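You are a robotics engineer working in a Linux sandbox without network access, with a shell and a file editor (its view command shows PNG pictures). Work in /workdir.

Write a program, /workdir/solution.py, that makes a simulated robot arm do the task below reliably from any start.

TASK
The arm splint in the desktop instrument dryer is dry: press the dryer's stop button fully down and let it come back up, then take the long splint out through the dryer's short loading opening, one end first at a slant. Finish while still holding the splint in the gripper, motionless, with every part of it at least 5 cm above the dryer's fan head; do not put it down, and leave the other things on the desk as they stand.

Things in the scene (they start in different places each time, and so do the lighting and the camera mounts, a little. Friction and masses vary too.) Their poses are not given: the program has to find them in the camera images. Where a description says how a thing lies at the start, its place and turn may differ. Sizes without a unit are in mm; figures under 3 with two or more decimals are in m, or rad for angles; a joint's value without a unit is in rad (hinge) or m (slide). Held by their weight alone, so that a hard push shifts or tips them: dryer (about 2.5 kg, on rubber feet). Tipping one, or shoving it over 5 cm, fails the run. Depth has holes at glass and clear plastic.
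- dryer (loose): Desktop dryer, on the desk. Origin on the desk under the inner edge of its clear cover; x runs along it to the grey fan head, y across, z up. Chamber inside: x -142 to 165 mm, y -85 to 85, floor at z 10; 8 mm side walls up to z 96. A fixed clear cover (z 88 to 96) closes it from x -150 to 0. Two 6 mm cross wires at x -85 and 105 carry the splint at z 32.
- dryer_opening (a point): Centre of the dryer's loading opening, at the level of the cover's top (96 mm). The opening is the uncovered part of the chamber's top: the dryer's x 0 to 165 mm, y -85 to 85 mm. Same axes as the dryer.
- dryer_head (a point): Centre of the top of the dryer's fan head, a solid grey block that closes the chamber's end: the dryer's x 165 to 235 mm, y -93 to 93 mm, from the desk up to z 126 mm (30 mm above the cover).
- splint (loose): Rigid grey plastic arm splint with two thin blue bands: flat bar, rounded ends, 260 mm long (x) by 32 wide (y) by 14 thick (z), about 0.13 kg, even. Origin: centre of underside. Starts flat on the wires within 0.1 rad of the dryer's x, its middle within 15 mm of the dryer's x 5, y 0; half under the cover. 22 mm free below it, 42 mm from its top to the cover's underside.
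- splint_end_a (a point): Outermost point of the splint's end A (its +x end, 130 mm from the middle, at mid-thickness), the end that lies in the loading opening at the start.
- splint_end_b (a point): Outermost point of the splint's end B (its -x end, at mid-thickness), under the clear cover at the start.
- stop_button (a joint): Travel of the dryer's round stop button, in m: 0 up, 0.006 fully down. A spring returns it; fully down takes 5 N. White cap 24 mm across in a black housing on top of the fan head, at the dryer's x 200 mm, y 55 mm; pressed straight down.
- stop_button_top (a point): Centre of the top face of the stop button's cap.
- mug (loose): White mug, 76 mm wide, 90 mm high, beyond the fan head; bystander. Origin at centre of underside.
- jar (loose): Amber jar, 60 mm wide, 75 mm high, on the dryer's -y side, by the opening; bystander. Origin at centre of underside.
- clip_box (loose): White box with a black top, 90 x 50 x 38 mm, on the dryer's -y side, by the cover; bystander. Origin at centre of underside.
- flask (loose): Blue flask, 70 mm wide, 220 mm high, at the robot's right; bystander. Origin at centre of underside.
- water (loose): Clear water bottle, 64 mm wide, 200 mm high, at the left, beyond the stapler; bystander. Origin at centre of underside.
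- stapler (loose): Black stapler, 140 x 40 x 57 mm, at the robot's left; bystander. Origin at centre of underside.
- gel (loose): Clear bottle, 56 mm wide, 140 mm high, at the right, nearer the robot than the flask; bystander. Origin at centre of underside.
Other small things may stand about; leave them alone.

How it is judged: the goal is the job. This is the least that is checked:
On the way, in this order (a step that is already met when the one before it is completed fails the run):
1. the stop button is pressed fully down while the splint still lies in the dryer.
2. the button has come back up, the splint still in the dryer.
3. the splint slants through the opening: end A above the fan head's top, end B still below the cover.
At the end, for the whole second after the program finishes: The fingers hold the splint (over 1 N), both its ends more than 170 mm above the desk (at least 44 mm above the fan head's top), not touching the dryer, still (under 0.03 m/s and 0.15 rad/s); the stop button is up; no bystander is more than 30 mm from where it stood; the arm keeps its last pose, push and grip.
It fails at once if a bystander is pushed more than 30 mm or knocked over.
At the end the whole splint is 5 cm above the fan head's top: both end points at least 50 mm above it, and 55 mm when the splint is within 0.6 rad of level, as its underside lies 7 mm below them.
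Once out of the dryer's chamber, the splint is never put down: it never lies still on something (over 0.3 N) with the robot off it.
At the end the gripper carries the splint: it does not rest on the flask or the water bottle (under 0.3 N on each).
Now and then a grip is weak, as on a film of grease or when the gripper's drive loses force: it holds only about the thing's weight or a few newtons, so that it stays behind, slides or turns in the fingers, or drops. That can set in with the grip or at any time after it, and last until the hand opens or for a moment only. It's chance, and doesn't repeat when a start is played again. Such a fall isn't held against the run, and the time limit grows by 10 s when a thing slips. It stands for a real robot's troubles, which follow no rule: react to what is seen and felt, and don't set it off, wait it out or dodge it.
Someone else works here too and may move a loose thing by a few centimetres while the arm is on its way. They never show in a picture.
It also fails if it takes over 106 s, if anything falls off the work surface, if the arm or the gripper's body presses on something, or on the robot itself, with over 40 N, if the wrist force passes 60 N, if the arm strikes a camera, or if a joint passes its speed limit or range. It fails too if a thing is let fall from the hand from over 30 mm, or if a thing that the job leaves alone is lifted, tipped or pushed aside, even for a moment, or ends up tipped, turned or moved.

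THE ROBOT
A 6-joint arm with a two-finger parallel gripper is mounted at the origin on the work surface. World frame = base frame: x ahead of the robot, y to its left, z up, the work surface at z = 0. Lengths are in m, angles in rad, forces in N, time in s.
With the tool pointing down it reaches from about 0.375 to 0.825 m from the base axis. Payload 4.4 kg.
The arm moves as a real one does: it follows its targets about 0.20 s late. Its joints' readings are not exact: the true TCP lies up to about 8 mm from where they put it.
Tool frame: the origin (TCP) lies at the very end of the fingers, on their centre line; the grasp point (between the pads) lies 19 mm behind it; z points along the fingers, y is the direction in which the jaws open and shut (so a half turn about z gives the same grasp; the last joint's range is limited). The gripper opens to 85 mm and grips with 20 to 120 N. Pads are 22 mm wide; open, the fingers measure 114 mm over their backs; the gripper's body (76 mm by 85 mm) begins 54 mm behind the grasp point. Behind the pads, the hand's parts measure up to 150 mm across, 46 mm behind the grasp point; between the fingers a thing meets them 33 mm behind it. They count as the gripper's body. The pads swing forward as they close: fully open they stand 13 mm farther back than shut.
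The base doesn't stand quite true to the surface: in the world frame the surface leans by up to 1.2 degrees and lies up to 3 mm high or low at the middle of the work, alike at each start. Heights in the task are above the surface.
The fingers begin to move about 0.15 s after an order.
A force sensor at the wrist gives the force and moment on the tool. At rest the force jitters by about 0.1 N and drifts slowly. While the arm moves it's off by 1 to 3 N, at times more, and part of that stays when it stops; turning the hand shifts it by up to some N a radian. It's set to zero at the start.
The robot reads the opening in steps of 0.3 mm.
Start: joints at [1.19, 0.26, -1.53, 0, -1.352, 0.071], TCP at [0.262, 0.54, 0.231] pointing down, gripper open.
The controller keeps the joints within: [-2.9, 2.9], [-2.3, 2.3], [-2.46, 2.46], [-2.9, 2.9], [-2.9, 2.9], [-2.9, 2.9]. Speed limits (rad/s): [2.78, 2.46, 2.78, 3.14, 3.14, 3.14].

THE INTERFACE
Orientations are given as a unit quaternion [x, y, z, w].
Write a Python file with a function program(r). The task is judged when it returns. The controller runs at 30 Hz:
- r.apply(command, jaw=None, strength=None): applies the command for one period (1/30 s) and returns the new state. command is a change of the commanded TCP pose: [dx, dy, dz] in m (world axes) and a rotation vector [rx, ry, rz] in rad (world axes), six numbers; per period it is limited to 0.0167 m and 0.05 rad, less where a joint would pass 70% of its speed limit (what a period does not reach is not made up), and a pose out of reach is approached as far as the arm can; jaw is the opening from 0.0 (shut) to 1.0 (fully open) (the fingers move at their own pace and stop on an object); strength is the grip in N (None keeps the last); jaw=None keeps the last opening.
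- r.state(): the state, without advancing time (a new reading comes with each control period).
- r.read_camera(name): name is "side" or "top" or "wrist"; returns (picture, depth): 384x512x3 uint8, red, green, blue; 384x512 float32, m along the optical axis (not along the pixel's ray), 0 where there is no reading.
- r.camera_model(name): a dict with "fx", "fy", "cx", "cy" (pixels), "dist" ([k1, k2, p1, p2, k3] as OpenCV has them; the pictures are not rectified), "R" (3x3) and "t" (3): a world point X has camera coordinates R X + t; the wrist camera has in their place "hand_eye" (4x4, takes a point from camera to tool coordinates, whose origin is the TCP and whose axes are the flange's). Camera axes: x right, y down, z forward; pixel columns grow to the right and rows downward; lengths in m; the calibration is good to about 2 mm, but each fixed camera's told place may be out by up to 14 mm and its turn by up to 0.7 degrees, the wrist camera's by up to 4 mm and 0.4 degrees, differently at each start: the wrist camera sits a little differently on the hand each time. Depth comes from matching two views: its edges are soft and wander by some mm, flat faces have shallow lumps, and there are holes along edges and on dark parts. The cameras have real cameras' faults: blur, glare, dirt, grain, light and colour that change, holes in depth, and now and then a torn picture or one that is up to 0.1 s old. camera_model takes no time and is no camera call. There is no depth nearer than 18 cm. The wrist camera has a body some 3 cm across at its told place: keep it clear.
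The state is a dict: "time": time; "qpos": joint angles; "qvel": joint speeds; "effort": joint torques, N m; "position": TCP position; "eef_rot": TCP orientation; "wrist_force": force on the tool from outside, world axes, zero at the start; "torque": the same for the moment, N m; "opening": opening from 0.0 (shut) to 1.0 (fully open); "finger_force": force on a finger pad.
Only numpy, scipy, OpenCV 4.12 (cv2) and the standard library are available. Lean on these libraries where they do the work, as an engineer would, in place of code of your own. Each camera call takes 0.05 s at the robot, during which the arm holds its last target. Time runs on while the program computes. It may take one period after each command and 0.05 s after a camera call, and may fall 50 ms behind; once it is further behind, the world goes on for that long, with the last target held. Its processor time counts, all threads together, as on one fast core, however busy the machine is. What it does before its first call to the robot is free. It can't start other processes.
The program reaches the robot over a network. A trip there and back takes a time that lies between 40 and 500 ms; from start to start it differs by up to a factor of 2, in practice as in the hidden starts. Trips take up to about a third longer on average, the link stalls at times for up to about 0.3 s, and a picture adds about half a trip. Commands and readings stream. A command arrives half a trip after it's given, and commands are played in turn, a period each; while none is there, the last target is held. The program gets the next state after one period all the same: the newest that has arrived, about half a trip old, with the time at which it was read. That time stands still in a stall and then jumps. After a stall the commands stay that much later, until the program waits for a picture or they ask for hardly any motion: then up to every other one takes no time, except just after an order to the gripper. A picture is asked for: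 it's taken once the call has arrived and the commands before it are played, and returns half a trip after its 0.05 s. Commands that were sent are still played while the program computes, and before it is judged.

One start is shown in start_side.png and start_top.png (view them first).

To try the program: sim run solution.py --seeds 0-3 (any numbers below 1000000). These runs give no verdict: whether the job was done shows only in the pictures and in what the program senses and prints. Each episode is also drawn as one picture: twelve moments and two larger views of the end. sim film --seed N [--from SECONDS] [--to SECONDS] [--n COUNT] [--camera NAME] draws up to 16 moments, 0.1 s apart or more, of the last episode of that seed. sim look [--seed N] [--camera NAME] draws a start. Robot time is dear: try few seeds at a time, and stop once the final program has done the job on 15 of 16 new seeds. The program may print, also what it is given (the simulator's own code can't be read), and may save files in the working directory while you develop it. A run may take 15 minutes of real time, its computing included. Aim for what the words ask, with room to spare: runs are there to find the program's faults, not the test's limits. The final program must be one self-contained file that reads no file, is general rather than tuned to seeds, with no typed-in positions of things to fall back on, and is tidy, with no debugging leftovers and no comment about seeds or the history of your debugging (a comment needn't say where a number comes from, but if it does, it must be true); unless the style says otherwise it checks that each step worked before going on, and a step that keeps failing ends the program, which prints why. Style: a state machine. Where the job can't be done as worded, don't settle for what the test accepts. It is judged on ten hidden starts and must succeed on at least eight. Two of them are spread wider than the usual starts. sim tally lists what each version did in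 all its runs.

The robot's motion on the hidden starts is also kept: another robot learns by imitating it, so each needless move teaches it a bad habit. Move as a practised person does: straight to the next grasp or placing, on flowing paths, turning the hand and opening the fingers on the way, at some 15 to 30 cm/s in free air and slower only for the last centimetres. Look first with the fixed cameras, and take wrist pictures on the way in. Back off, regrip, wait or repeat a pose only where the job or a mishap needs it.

View /workdir/start_side.png

View /workdir/start_top.png

```bash
cd /workdir; ls -la; sim --help; sim run --help; sim look --help; sim film --help; python3 -c "import cv2,scipy,numpy;print(cv2.__version__,scipy.__version__,numpy.__version__)"; nproc
```

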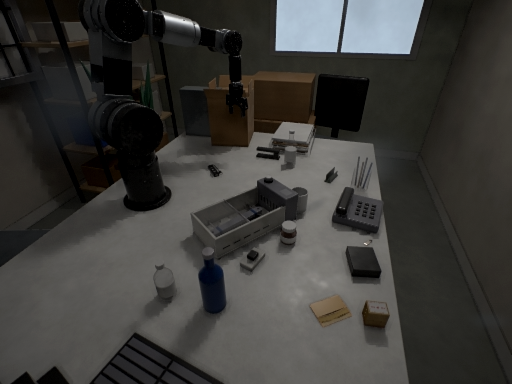

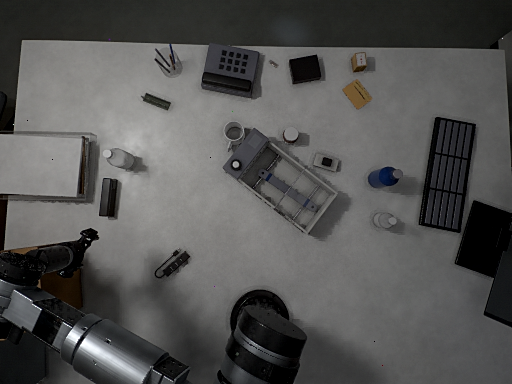

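```text
total 480
drwxr-xr-x  3 agent agent   4096 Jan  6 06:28 .
drwxr-xr-x 23 root  root    4096 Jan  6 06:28 ..
drwxr-xr-x  2 agent agent   4096 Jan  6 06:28 pics
-rw-r--r--  1 agent agent 213918 Jan  1  1970 start_side.png
-rw-r--r--  1 agent agent 261373 Jan  1  1970 start_top.png
usage: sim [-h] {run,look,film,tally} ...

positional arguments:
  {run,look,film,tally}

options:
  -h, --help            show this help message and exit
usage: sim run [-h] [--seeds SEEDS] [--film] program

positional arguments:
  program

options:
  -h, --help     show this help message and exit
  --seeds SEEDS
  --film
usage: sim look [-h] [--seed SEED] [--camera CAMERA]

options:
  -h, --help       show this help message and exit
  --seed SEED
  --camera CAMERA
usage: sim film [-h] [--seed SEED] [--from START] [--to STOP] [--n N]
                [--camera CAMERA]

options:
  -h, --help       show this help message and exit
  --seed SEED
  --from START
  --to STOP
  --n N
  --camera CAMERA
4.12.0 1.16.1 2.3.5
4
```

```bash
cd /workdir; for s in 0 1 2 3 4 5; do sim look --seed $s --camera top; done; sim look --seed 0 --camera wrist; sim look --seed 0 --camera side; ls pics; sim tally
```

```text
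picture: /workdir/pics/look_1.png
picture: /workdir/pics/look_2.png
picture: /workdir/pics/look_3.png
picture: /workdir/pics/look_4.png
picture: /workdir/pics/look_5.png
picture: /workdir/pics/look_6.png
picture: /workdir/pics/look_7.png
picture: /workdir/pics/look_8.png
look_1.png
look_2.png
look_3.png
look_4.png
look_5.png
look_6.png
look_7.png
look_8.png
no runs yet
```

```bash
cd /workdir; python3 -c "
import cv2,numpy as np
ims=[cv2.imread(f'pics/look_{i}.png') for i in range(1,9)]
print([i.shape for i in ims])
ims=[cv2.resize(i,(512,384)) for i in ims]+[np.zeros((384,512,3),np.uint8)]
cv2.imwrite('m.png',np.vstack([np.hstack(ims[i*3:i*3+3]) for i in range(3)]))"
```

View /workdir/m.png

```text
[(384, 512, 3), (384, 512, 3), (384, 512, 3), (384, 512, 3), (384, 512, 3), (384, 512, 3), (384, 512, 3), (384, 512, 3)]
```

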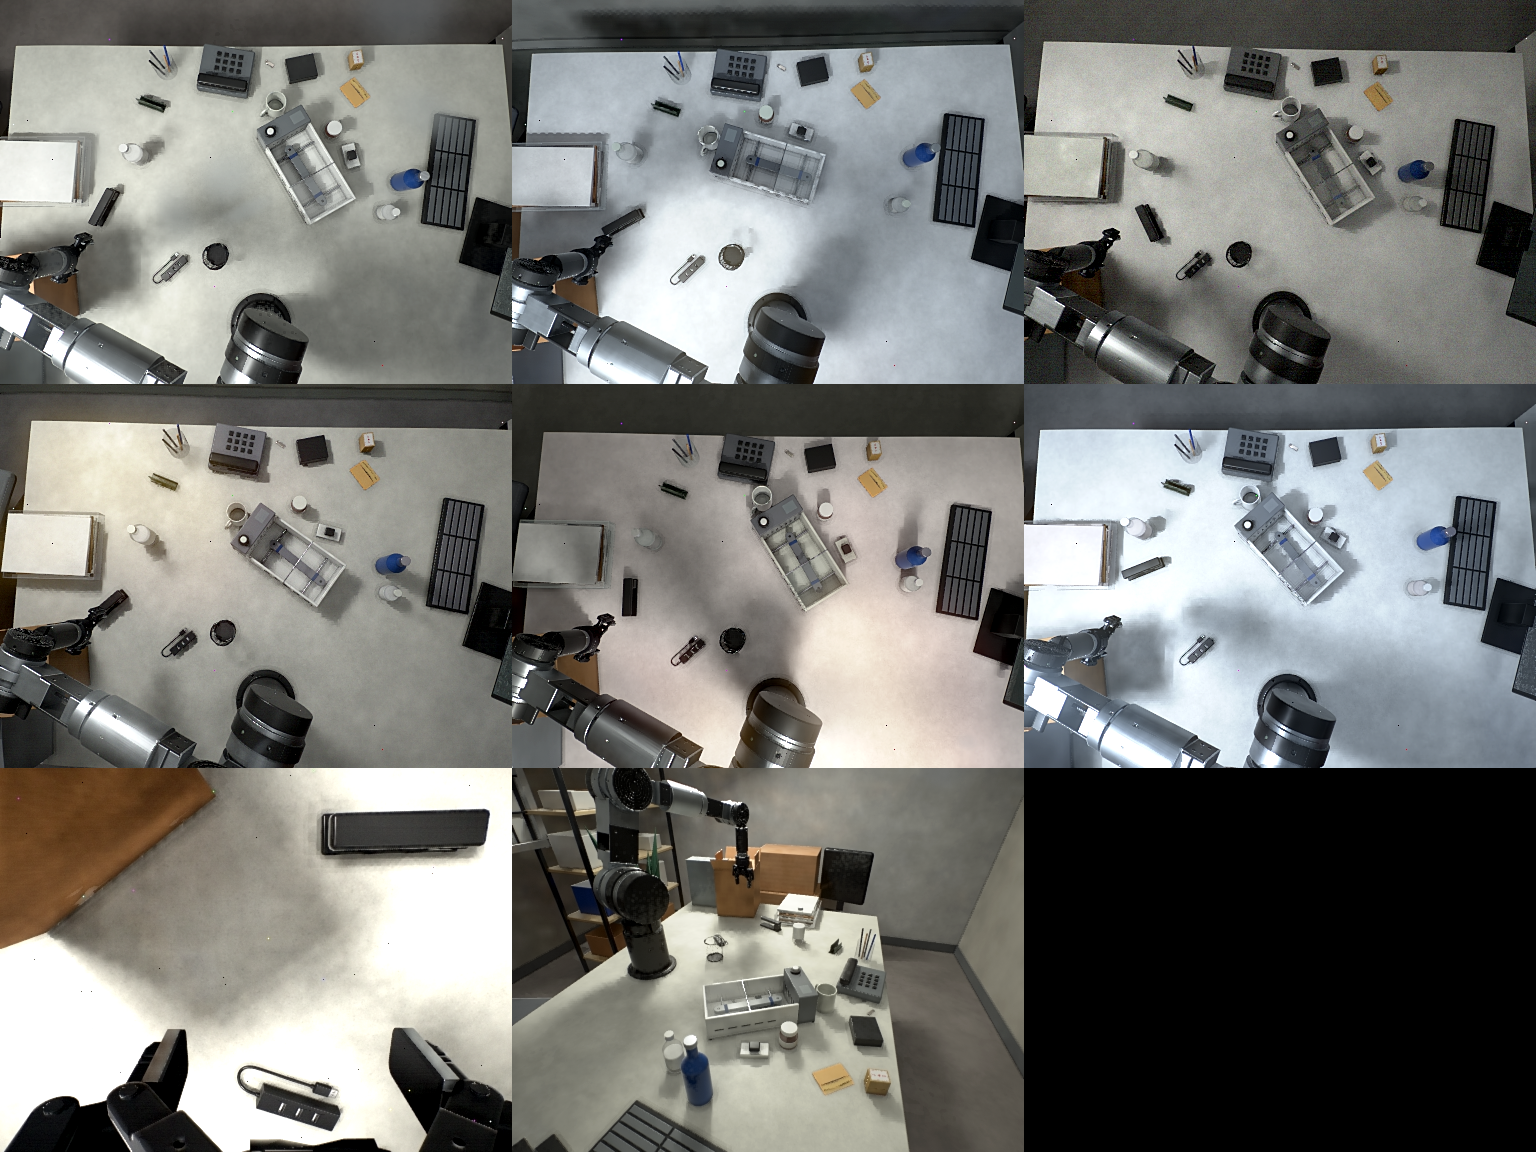

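```bash
cd /workdir; mkdir -p data; cat > grab.py <<'E'
import pickle, numpy as np, glob
def program(r):
    d={'state':r.state()}
    for n in ('top','side','wrist'):
        d[n]=r.read_camera(n); d[n+'_m']=r.camera_model(n)
    k=len(glob.glob('/workdir/data/g*.pkl'))
    pickle.dump(d,open(f'/workdir/data/g{k}.pkl','wb'))
    print(k, r.state())
    if k==0:
        for n in ('top','side','wrist'): print(d[n+'_m'])
E
sim run grab.py --seeds 0-3; ls data
```

```text
seed 0: ran (3.66 s)
  peaks (forces smoothed over 0.04 s; joint_speed as a share of its limit): {'wrist_N': 0.07, 'joint_speed': 0.0}
  printed:
    3 {'time': 2.1083, 'qpos': array([ 1.19019433e+00,  2.60501087e-01, -1.53045428e+00,  6.48019970e-05,
           -1.35169992e+00,  7.13072890e-02]), 'qvel': array([-0.00015895,  0.00017306, -0.00024814, -0.0002834 , -0.00249568,
            0.00070795]), 'effort': array([ 1.59058761e-01, -5.61596661e+01,  5.21273420e+01, -1.28776838e+00,
            1.64893645e-02,  5.96569543e-03]), 'position': array([0.26182471, 0.5394967 , 0.23072233]), 'eef_rot': array([ 8.47527663e-01,  5.30750957e-01, -4.47747001e-04,  2.87784109e-04]), 'wrist_force': array([-0.01597635,  0.0372309 , -0.02091121]), 'torque': array([-0.00330099, -0.00780142,  0.00462394]), 'finger_force': 0.0, 'opening': 0.9996955503512881}
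seed 1: ran (2.84 s)
  peaks (forces smoothed over 0.04 s; joint_speed as a share of its limit): {'wrist_N': 0.07, 'joint_speed': 0.0}
  printed:
    1 {'time': 1.4083, 'qpos': array([ 1.19020473e+00,  2.60495309e-01, -1.53046024e+00,  6.93836924e-05,
           -1.35169376e+00,  7.13177604e-02]), 'qvel': array([-3.32453805e-04, -5.75439996e-04,  1.86633175e-03,  5.62528378e-05,
           -2.22270640e-05, -3.79650941e-04]), 'effort': array([ 1.56768359e-01, -5.61732084e+01,  5.21415710e+01, -1.29486444e+00,
            1.76712186e-02, -4.02073463e-04]), 'position': array([0.26181759, 0.53950003, 0.23072251]), 'eef_rot': array([ 8.47527949e-01,  5.30750501e-01, -4.46649185e-04,  2.84220928e-04]), 'wrist_force': array([-0.02024895,  0.06106278,  0.04097287]), 'torque': array([ 0.00046818, -0.00954498, -0.00336153]), 'finger_force': 0.0, 'opening': 0.9996955503512881}
seed 2: ran (2.61 s)
  peaks (forces smoothed over 0.04 s; joint_speed as a share of its limit): {'wrist_N': 0.07, 'joint_speed': 0.0}
  printed:
    0 {'time': 1.1833, 'qpos': array([ 1.19017862e+00,  2.60489213e-01, -1.53044419e+00,  6.56051016e-05,
           -1.35170255e+00,  7.13022770e-02]), 'qvel': array([ 7.43195285e-05, -2.11703978e-04,  1.22807251e-03,  1.17576141e-03,
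           -1.02970970e-03,  6.11651304e-04]), 'effort': array([ 1.55901143e-01, -5.61514002e+01,  5.21371030e+01, -1.29533148e+00,
            1.93902813e-02,  1.24048286e-03]), 'position': array([0.26183486, 0.53949753, 0.23073444]), 'eef_rot': array([ 8.47530554e-01,  5.30746349e-01, -4.40171720e-04,  2.81760657e-04]), 'wrist_force': array([ 0.06491332, -0.10324934, -0.04712412]), 'torque': array([ 0.00755132, -0.00503105,  0.01060457]), 'finger_force': 0.0, 'opening': 0.9996955503512881}
    {'fx': 382.64000000000004, 'fy': 382.64000000000004, 'cx': 258.7, 'cy': 170.06, 'dist': array([ 0.16, -0.22,  0.  ,  0.  ,  0.  ]), 'R': array([[ 0.01317699, -0.99940313,  0.03193357],
           [-0.99091157, -0.01732732, -0.13339422],
           [ 0.13386792, -0.02988561, -0.99054845]]), 't': array([2.63800650e-05, 5.65619298e-01, 1.42335919e+00])}
    {'fx': 279.3706666666667, 'fy': 279.3706666666667, 'cx': 253.79866666666663, 'cy': 196.04399999999998, 'dist': array([0., 0., 0., 0., 0.]), 'R': array([[ 0.96394186,  0.26560847,  0.01637776],
           [ 0.16769453, -0.55850207, -0.81237552],
           [-0.2066268 ,  0.78582923, -0.58290461]]), 't': array([-0.54691765, -0.00518738,  1.30811119])}
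    {'fx': 348.52, 'fy': 348.08000000000004, 'cx': 257.428, 'cy': 192.78, 'dist': array([-5.357e-02,  5.939e-02, -7.800e-04, -1.000e-05, -2.017e-02]), 'hand_eye': array([[ 2.32410551e-04, -9.55074771e-01, -2.96364855e-01,
             7.52571332e-02],
           [ 9.99999891e-01,  3.42217738e-04, -3.18637653e-04,
            -1.12341538e-02],
           [ 4.05744094e-04, -2.96364749e-01,  9.55074746e-01,
            -1.42381137e-01],
           [ 0.00000000e+00,  0.00000000e+00,  0.00000000e+00,
             1.00000000e+00]])}
seed 3: ran (2.69 s)
  peaks (forces smoothed over 0.04 s; joint_speed as a share of its limit): {'wrist_N': 0.07, 'joint_speed': 0.0}
  printed:
    2 {'time': 1.2583, 'qpos': array([ 1.19020130e+00,  2.60498975e-01, -1.53043890e+00,  7.22977274e-05,
           -1.35168865e+00,  7.12886479e-02]), 'qvel': array([ 0.00040942, -0.00048304,  0.0006703 ,  0.00051109, -0.00110862,
           -0.00069115]), 'effort': array([ 1.55000395e-01, -5.61532712e+01,  5.21366185e+01, -1.29694311e+00,
            1.62004006e-02, -1.76062812e-03]), 'position': array([0.26182278, 0.53951029, 0.23073083]), 'eef_rot': array([ 8.47521307e-01,  5.30761120e-01, -4.38291308e-04,  2.76346716e-04]), 'wrist_force': array([ 0.05779327,  0.08795967, -0.05910279]), 'torque': array([-0.00086873,  0.00112077,  0.00518299]), 'finger_force': 0.0, 'opening': 0.9996955503512881}
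4 run
g0.pkl
g1.pkl
g2.pkl
g3.pkl
```

```bash
cd /workdir; cat > vis.py <<'E'
import pickle,cv2,numpy as np
def cloud(dep,m):
    K=np.array([[m['fx'],0,m['cx']],[0,m['fy'],m['cy']],[0,0,1]])
    u,v=np.meshgrid(np.arange(512),np.arange(384))
    n=cv2.undistortPoints(np.stack([u,v],-1).reshape(-1,1,2).astype(np.float32),K,np.array(m['dist'])).reshape(384,512,2)
    return np.dstack([n,np.ones((384,512))])*dep[...,None]
if __name__=='__main__':
  rows=[]
  for k in range(4):
    d=pickle.load(open(f'data/g{k}.pkl','rb'))
    row=[]
    for n,(x0,y0) in (('top',(195,75)),('side',(165,140))):
        im,dep=d[n];m=d[n+'_m']
        P=(cloud(dep,m)-m['t'])@m['R']
        h=cv2.applyColorMap(np.clip((P[...,2]+.02)/.17*255,0,255).astype(np.uint8),cv2.COLORMAP_TURBO);h[dep==0]=0
        for a in (im[...,::-1],h): row.append(cv2.resize(a[y0:y0+160,x0:x0+180],None,fx=2.5,fy=2.5,interpolation=cv2.INTER_CUBIC))
    rows.append(np.hstack(row))
  cv2.imwrite('m.png',np.vstack(rows))
E
python3 vis.py
```

View /workdir/m.png

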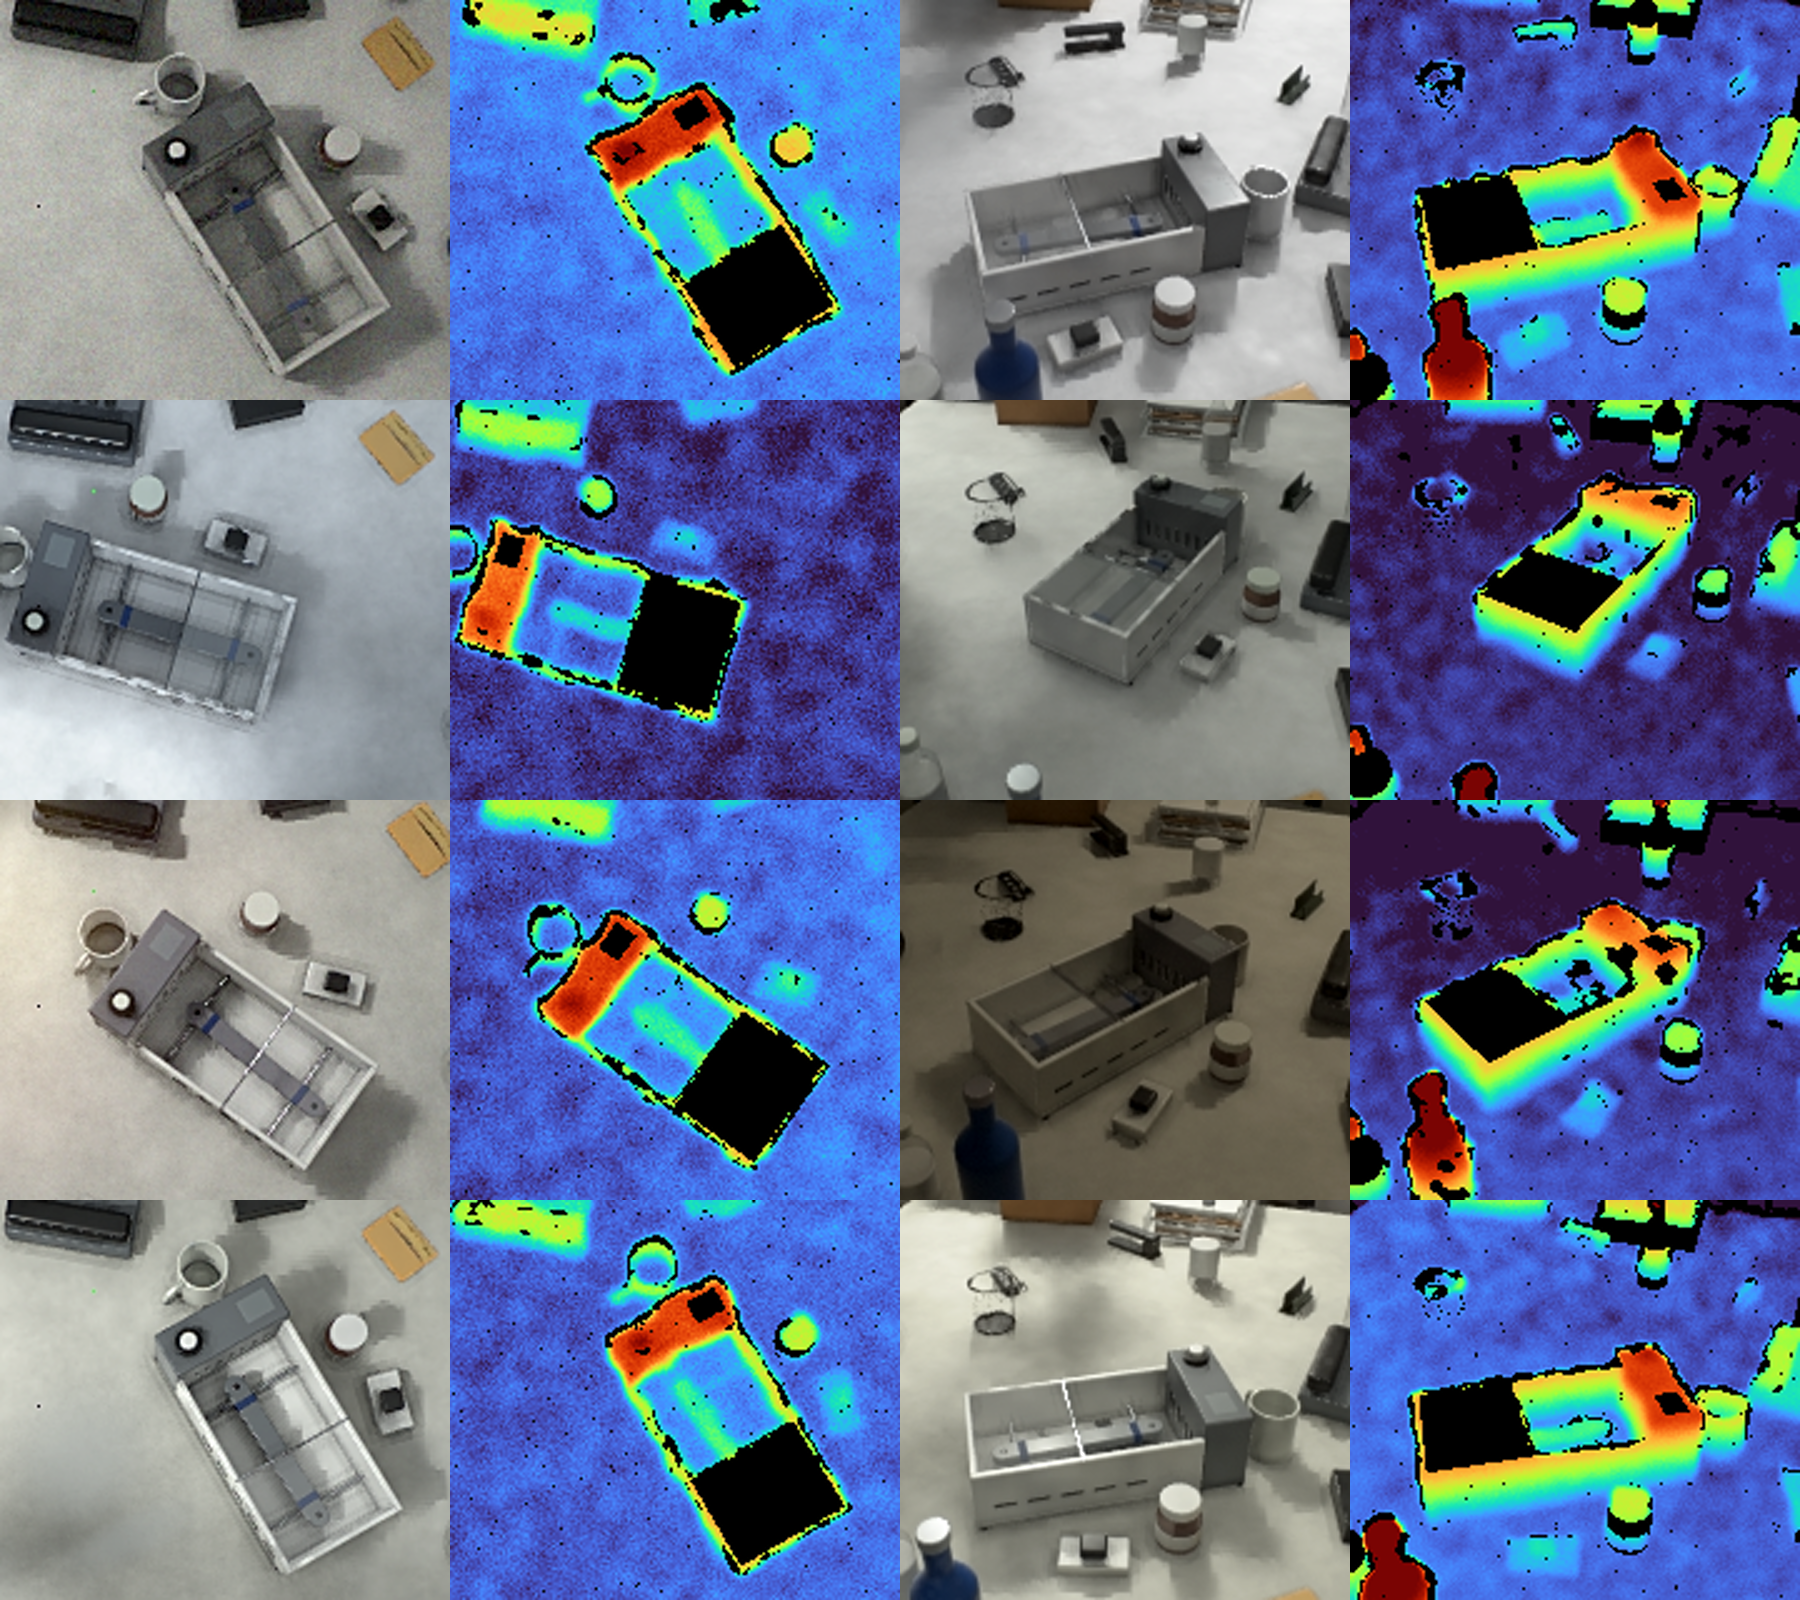

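```bash
cd /workdir; cat > plan.py <<'E'
import numpy as np, heapq
# widest-path search in (x, z, tilt) of the splint's centre, mm
xs=np.arange(-10,170,2.);zs=np.arange(39,200,1.5);ts=np.radians(np.arange(0,46,1.))
X,Z,T=np.meshgrid(xs,zs,ts,indexing='ij');c,s=np.cos(T),np.sin(T)
def dpt(px,pz):
    u=(px-X)*c+(pz-Z)*s;v=-(px-X)*s+(pz-Z)*c
    a=abs(u)-130;b=abs(v)-7
    return np.hypot(np.maximum(a,0),np.maximum(b,0))+np.minimum(np.maximum(a,b),0),u,v
def dbox(px,pz,x0,x1,z0,z1):
    a=np.maximum(x0-px,px-x1);b=np.maximum(z0-pz,pz-z1)
    return np.hypot(np.maximum(a,0),np.maximum(b,0))+np.minimum(np.maximum(a,b),0)
D={}
def side(px,pz,sg):
    d,u,v=dpt(px,pz); return np.where((abs(u)<130)&(v*sg<0),-1,d)
D['cov']=np.minimum(side(0,88,1),dpt(0,96)[0]);D['head']=side(165,126,-1);D['wire']=side(-85,29,-1)-3
for u in(-130,130):
  for v in(-7,7):
    px=X+u*c-v*s;pz=Z+u*s+v*c
    D['cov']=np.minimum(D['cov'],dbox(px,pz,-150,0,88,96));D['head']=np.minimum(D['head'],dbox(px,pz,165,235,0,126));D['floor']=np.minimum(D.get('floor',99),pz-10)
C=np.minimum.reduce(list(D.values()))
from scipy import ndimage as N
st=(8,10,0);go=(85,100,30)
for th in np.arange(4,14,.5):
    L,_=N.label(C>th,np.ones((3,3,3)));print(th,L[st]>0 and L[st]==L[go],end='; ')
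print()
for k in range(0,46,2):
    m=np.where(X[...,k]<70,C[...,k],-9); m=np.where(Z[...,k]<105,m,-9)
    i,j=np.unravel_index(m.argmax(),m.shape);print(k,xs[i],zs[j],{n:round(float(v[i,j,k]),1) for n,v in D.items()})
E
python3 plan.py
cat > coarse.py <<'E'
import numpy as np,cv2
from vis import cloud
def coarse(dep,m):
    P=((cloud(dep,m)-m['t'])@m['R'])
    ok=dep>0
    Q=P[::4,::4][ok[::4,::4]];Q=Q[(Q[:,0]>.2)&(Q[:,0]<.85)&(abs(Q[:,1])<.55)]
    pl=np.array([0,0,np.median(Q[:,2])]);A=np.c_[Q[:,:2],np.ones(len(Q))]
    for tol in(.025,.012,.007):
        i=abs(A@pl-Q[:,2])<tol;pl=np.linalg.lstsq(A[i],Q[i,2],rcond=None)[0]
    h=P[...,2]-P[...,0]*pl[0]-P[...,1]*pl[1]-pl[2]
    g=.005;i=((P[...,0]-.1)/g).astype(int);j=((P[...,1]+.6)/g).astype(int)
    k=ok&(i>=0)&(i<190)&(j>=0)&(j<240)
    H=np.full((190,240),-1,np.float32);np.maximum.at(H,(i[k],j[k]),h[k].astype(np.float32))
    F=np.dstack([(H>.108)&(H<.155),(H>.06)&(H<=.108),H==-1]).astype(np.float32)
    a,b=np.meshgrid((np.arange(91)-45)*g,(np.arange(91)-45)*g,indexing='ij')
    best=(-1,)
    for yaw in np.radians(np.arange(0,360,4)):
        x=a*np.cos(yaw)+b*np.sin(yaw)+.0425;y=-a*np.sin(yaw)+b*np.cos(yaw)
        ins=(abs(y)<.093)&(x>-.15)&(x<.235);ch=(abs(y)<.08)&(x>-.137)
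        T=np.dstack([ins&(x>.165),ins&~ch&(x<.165),.4*(ch&(x<0))]).astype(np.float32)
        S=cv2.matchTemplate(F,T,cv2.TM_CCORR)/T.sum();_,v,_,l=cv2.minMaxLoc(S)
        if v>best[0]:best=(v,.1+(l[1]+45.5)*g-.0425*np.cos(yaw),-.6+(l[0]+45.5)*g-.0425*np.sin(yaw),yaw)
    return best,pl
if __name__=='__main__':
    import pickle,time
    for k in range(4):
        d=pickle.load(open(f'data/g{k}.pkl','rb'));t=time.time();print(coarse(d['top'][1],d['top_m']),time.time()-t)
E
python3 coarse.py
```

```text
4.0 True; 4.5 False; 5.0 False; 5.5 False; 6.0 False; 6.5 False; 7.0 False; 7.5 False; 8.0 False; 8.5 False; 9.0 False; 9.5 False; 10.0 False; 10.5 False; 11.0 False; 11.5 False; 12.0 False; 12.5 False; 13.0 False; 13.5 False; 
0 -10.0 60.0 {'cov': 21.0, 'head': 45.0, 'wire': 21.0, 'floor': 43.0}
2 0.0 61.5 {'cov': 19.5, 'head': 34.8, 'wire': 19.5, 'floor': 40.0}
4 0.0 63.0 {'cov': 17.9, 'head': 34.8, 'wire': 18.0, 'floor': 36.9}
6 0.0 64.5 {'cov': 16.4, 'head': 35.0, 'wire': 16.4, 'floor': 33.9}
8 0.0 66.0 {'cov': 14.8, 'head': 35.3, 'wire': 14.8, 'floor': 31.0}
10 0.0 67.5 {'cov': 13.2, 'head': 35.8, 'wire': 13.2, 'floor': 28.0}
12 14.0 72.0 {'cov': 11.6, 'head': 22.4, 'wire': 11.5, 'floor': 28.1}
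14 24.0 76.5 {'cov': 10.0, 'head': 13.2, 'wire': 9.7, 'floor': 28.3}
16 20.0 78.0 {'cov': 8.1, 'head': 18.1, 'wire': 8.2, 'floor': 25.4}
18 8.0 76.5 {'cov': 6.4, 'head': 31.2, 'wire': 6.4, 'floor': 19.7}
20 -10.0 72.0 {'cov': 4.6, 'head': 50.4, 'wire': 4.8, 'floor': 11.0}
22 44.0 91.5 {'cov': 6.2, 'head': 6.3, 'wire': 10.3, 'floor': 26.3}
24 68.0 100.5 {'cov': 9.2, 'head': 9.2, 'wire': 35.9, 'floor': 31.2}
26 60.0 96.0 {'cov': 12.1, 'head': 12.1, 'wire': 26.7, 'floor': 22.7}
28 56.0 93.0 {'cov': 14.9, 'head': 15.0, 'wire': 21.7, 'floor': 15.8}
30 68.0 99.0 {'cov': 17.5, 'head': 18.1, 'wire': 35.5, 'floor': 17.9}
32 68.0 102.0 {'cov': 17.2, 'head': 24.0, 'wire': 37.3, 'floor': 17.2}
34 64.0 103.5 {'cov': 15.9, 'head': 30.8, 'wire': 35.1, 'floor': 15.0}
36 54.0 103.5 {'cov': 12.2, 'head': 40.0, 'wire': 26.9, 'floor': 11.4}
38 46.0 103.5 {'cov': 9.1, 'head': 48.5, 'wire': 21.2, 'floor': 7.9}
40 38.0 103.5 {'cov': 5.6, 'head': 57.4, 'wire': 16.3, 'floor': 4.6}
42 30.0 103.5 {'cov': 1.6, 'head': 66.6, 'wire': 12.5, 'floor': 1.3}
44 24.0 103.5 {'cov': -1.5, 'head': 74.8, 'wire': 12.1, 'floor': -1.8}
((0.7454996705055237, np.float64(0.5364579559133519), np.float64(-0.16502156872991117), np.float64(0.5585053606381855)), array([ 0.00726201, -0.00833716,  0.0027011 ])) 0.4051859378814697
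((0.6833904981613159, np.float64(0.5543667777390647), np.float64(0.002080098057455952), np.float64(1.2566370614359172)), array([ 0.00101758,  0.00050325, -0.01142496])) 0.38537025451660156
((0.6966520547866821, np.float64(0.5087343016024932), np.float64(-0.11773409683358929), np.float64(0.9773843811168246)), array([-0.00066476, -0.01983589, -0.00051311])) 0.38193702697753906
((0.7404579520225525, np.float64(0.5299747273034956), np.float64(-0.18245254141840034), np.float64(0.4886921905584123)), array([-2.11393069e-03, -9.74364135e-03, -1.98320191e-05])) 0.3815340995788574
```

```bash
cd /workdir; (sed -n '1,/^if __name__/p' vis.py | head -n -1; sed -n '3,/^if __name__/p' coarse.py | head -n -1; cat <<'E'
from scipy.spatial.transform import Rotation as Ro
import time
def program(r):
    s=r.state();cp=s['position'].copy();cR=Ro.from_quat(s['eef_rot'])
    d={'shots':[]};d['top']=r.read_camera('top');d['top_m']=r.camera_model('top');d['wrist_m']=r.camera_model('wrist')
    (v,x,y,yaw),pl=coarse(d['top'][1],d['top_m']);d['coarse']=(x,y,yaw)
    Rz=Ro.from_euler('z',yaw);W=lambda a,b,c:np.array([x,y,0])+Rz.apply([a,b,c])
    D=Rz*Ro.from_euler('x',np.pi)
    def go(p,R,T,jaw=None,arc=0):
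        nonlocal cp,cR
        p0,R0=cp.copy(),cR;rv=(R*R0.inv()).as_rotvec();n=int(T*30)
        for i in range(1,n+1):
            u=i/n;u=u**3*(10-15*u+6*u*u);q=p0+(p-p0)*u+[0,0,arc*np.sin(np.pi*u)];Q=Ro.from_rotvec(rv*u)*R0
            r.apply(np.r_[q-cp,(Q*cR.inv()).as_rotvec()],jaw);cp,cR=q,Q
    def shot():
        s0=r.state();a=r.read_camera('wrist');s=r.state();d['shots'].append((a,s,cp.copy()))
        s2=r.apply(np.zeros(6))
        print('shot',s0['time'],s['time'],s2['time'],((s0['position']-cp)*1e3).round(1),((s['position']-cp)*1e3).round(1),s['opening'],s['wrist_force'].round(1))
    go(W(.17,.055,.24),D,2.5,0,.03);shot();shot()
    go(W(.2,.055,.19),D,1);shot();shot()
    go(W(.06,0,.19),D,1.2,.7);shot();shot()
    go(W(.06,0,.13),D,.8,.7);shot()
    pickle.dump(d,open('/workdir/data/w%d.pkl'%int(abs(y)*1e4),'wb'));print(x,y,yaw,pl)
E
) > g2.py; sim run g2.py --seeds 0-2; ls data
```

```text
seed 0: ran (14.22 s, 0.41 s of it while the program computed)
  peaks (forces smoothed over 0.04 s; joint_speed as a share of its limit): {'wrist_N': 1.39, 'joint_speed': 0.35}
  printed:
    shot 3.4333 4.2917 4.325 [-76.1 105.3  13.9] [-6.2  9.7  1.6] 0.0 [ 0.2  0.1 -0.2]
    shot 4.325 5.15 5.1667 [-6.1  9.6  1.8] [-5.5  8.6  0.2] 0.0 [-0.1  0.  -0.2]
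    shot 6.2083 7.0667 7.1 [-28.3  -5.5  42.5] [-5.7  8.9  0.7] 0.0 [-0.1 -0.   0.1]
    shot 7.1 7.875 7.9083 [-5.6  8.9  0.7] [-5.5  9.1  0.7] 0.0 [ 0.2  0.2 -0.2]
    shot 9.1 9.9167 9.95 [64.2 91.  -1.6] [-4.6  9.9  0. ] 0.6991334894613583 [ 0.2 -0.   0.3]
    shot 9.95 10.7167 10.75 [-4.6  9.9 -0. ] [-5.4  8.5  0.8] 0.6991334894613583 [0.2 0.1 0.2]
    shot 11.5667 12.3667 12.4 [-4.7  8.4 59.7] [-6.   8.6 -0.9] 0.6991334894613583 [0.  0.3 0.2]
    0.5299747273034956 -0.18245254141840034 0.4886921905584123 [-2.11393069e-03 -9.74364135e-03 -1.98320191e-05]
seed 1: ran (11.68 s, 0.42 s of it while the program computed)
  peaks (forces smoothed over 0.04 s; joint_speed as a share of its limit): {'wrist_N': 0.81, 'joint_speed': 0.23}
  printed:
    shot 3.2583 3.7833 3.8167 [-24.3  18.6   6.8] [-1.   0.6  0.4] 0.0 [ 0.1  0.6 -0.4]
    shot 3.8167 4.2917 4.325 [-0.8  0.5  0.4] [0.2 0.1 1.1] 0.0 [-0.   0.5 -0.2]
    shot 5.3333 5.8417 5.8667 [ -2.  -14.6  28.3] [-0.   0.1  0.8] 0.0 [ 0.3 -0.   0.2]
    shot 5.8667 6.375 6.4083 [0.1 0.2 0.8] [0.3 0.5 0.8] 0.0 [-0.3  0.3  0.1]
    shot 7.6083 8.125 8.1583 [-2.8 58.2  2.2] [0.3 1.8 1. ] 0.6991334894613583 [0.4 0.2 0.2]
    shot 8.1583 8.6833 8.7167 [0.3 1.7 1. ] [0.2 0.6 0.8] 0.6991334894613583 [-0.   0.3  0.1]
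    shot 9.45 10.0167 10.0417 [ 2.1  0.8 54.4] [-0.9  0.2 -0.4] 0.6991334894613583 [ 0.2  0.3 -0.2]
    0.5543667777390647 0.002080098057455952 1.2566370614359172 [ 0.00101758  0.00050325 -0.01142496]
seed 2: ran (11.19 s, 0.4 s of it while the program computed)
  peaks (forces smoothed over 0.04 s; joint_speed as a share of its limit): {'wrist_N': 0.77, 'joint_speed': 0.34}
  printed:
    shot 3.2083 3.675 3.7083 [-27.5  32.7   5.8] [-2.9  4.4  0.8] 0.0 [-0.1 -0.5  0.2]
    shot 3.7083 4.125 4.1833 [-2.8  4.3  0.9] [-1.8  3.2  1.2] 0.0 [-0.1 -0.4  0.4]
    shot 5.175 5.6583 5.6917 [-14.6  -6.5  23.2] [-2.3  2.8  1. ] 0.0 [-0.1 -0.2  0.2]
    shot 5.6917 6.15 6.175 [-2.1  2.8  1. ] [-1.8  3.5  1. ] 0.0 [-0.1 -0.1  0.2]
    shot 7.3667 7.8 7.8333 [29.7 44.9  2.7] [-0.5  4.9  0.5] 0.6991334894613583 [-0.4 -0.2 -0. ]
    shot 7.8333 8.2583 8.2917 [-0.8  4.6  0.3] [-1.9  3.8 -0.5] 0.6991334894613583 [-0.1 -0.1 -0.1]
    shot 9.0917 9.5833 9.6083 [ 0.4  3.1 47.3] [-2.9  3.5 -0.8] 0.6991334894613583 [ 0.1 -0.4  0. ]
    0.5364579559133519 -0.16502156872991117 0.5585053606381855 [ 0.00726201 -0.00833716  0.0027011 ]
seed 0 drawn, picture: /workdir/pics/film_7_0.png
seed 1 drawn, picture: /workdir/pics/film_7_1.png
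seed 2 drawn, picture: /workdir/pics/film_7_2.png
3 run
g0.pkl
g1.pkl
g2.pkl
g3.pkl
w1650.pkl
w1824.pkl
w20.pkl
```

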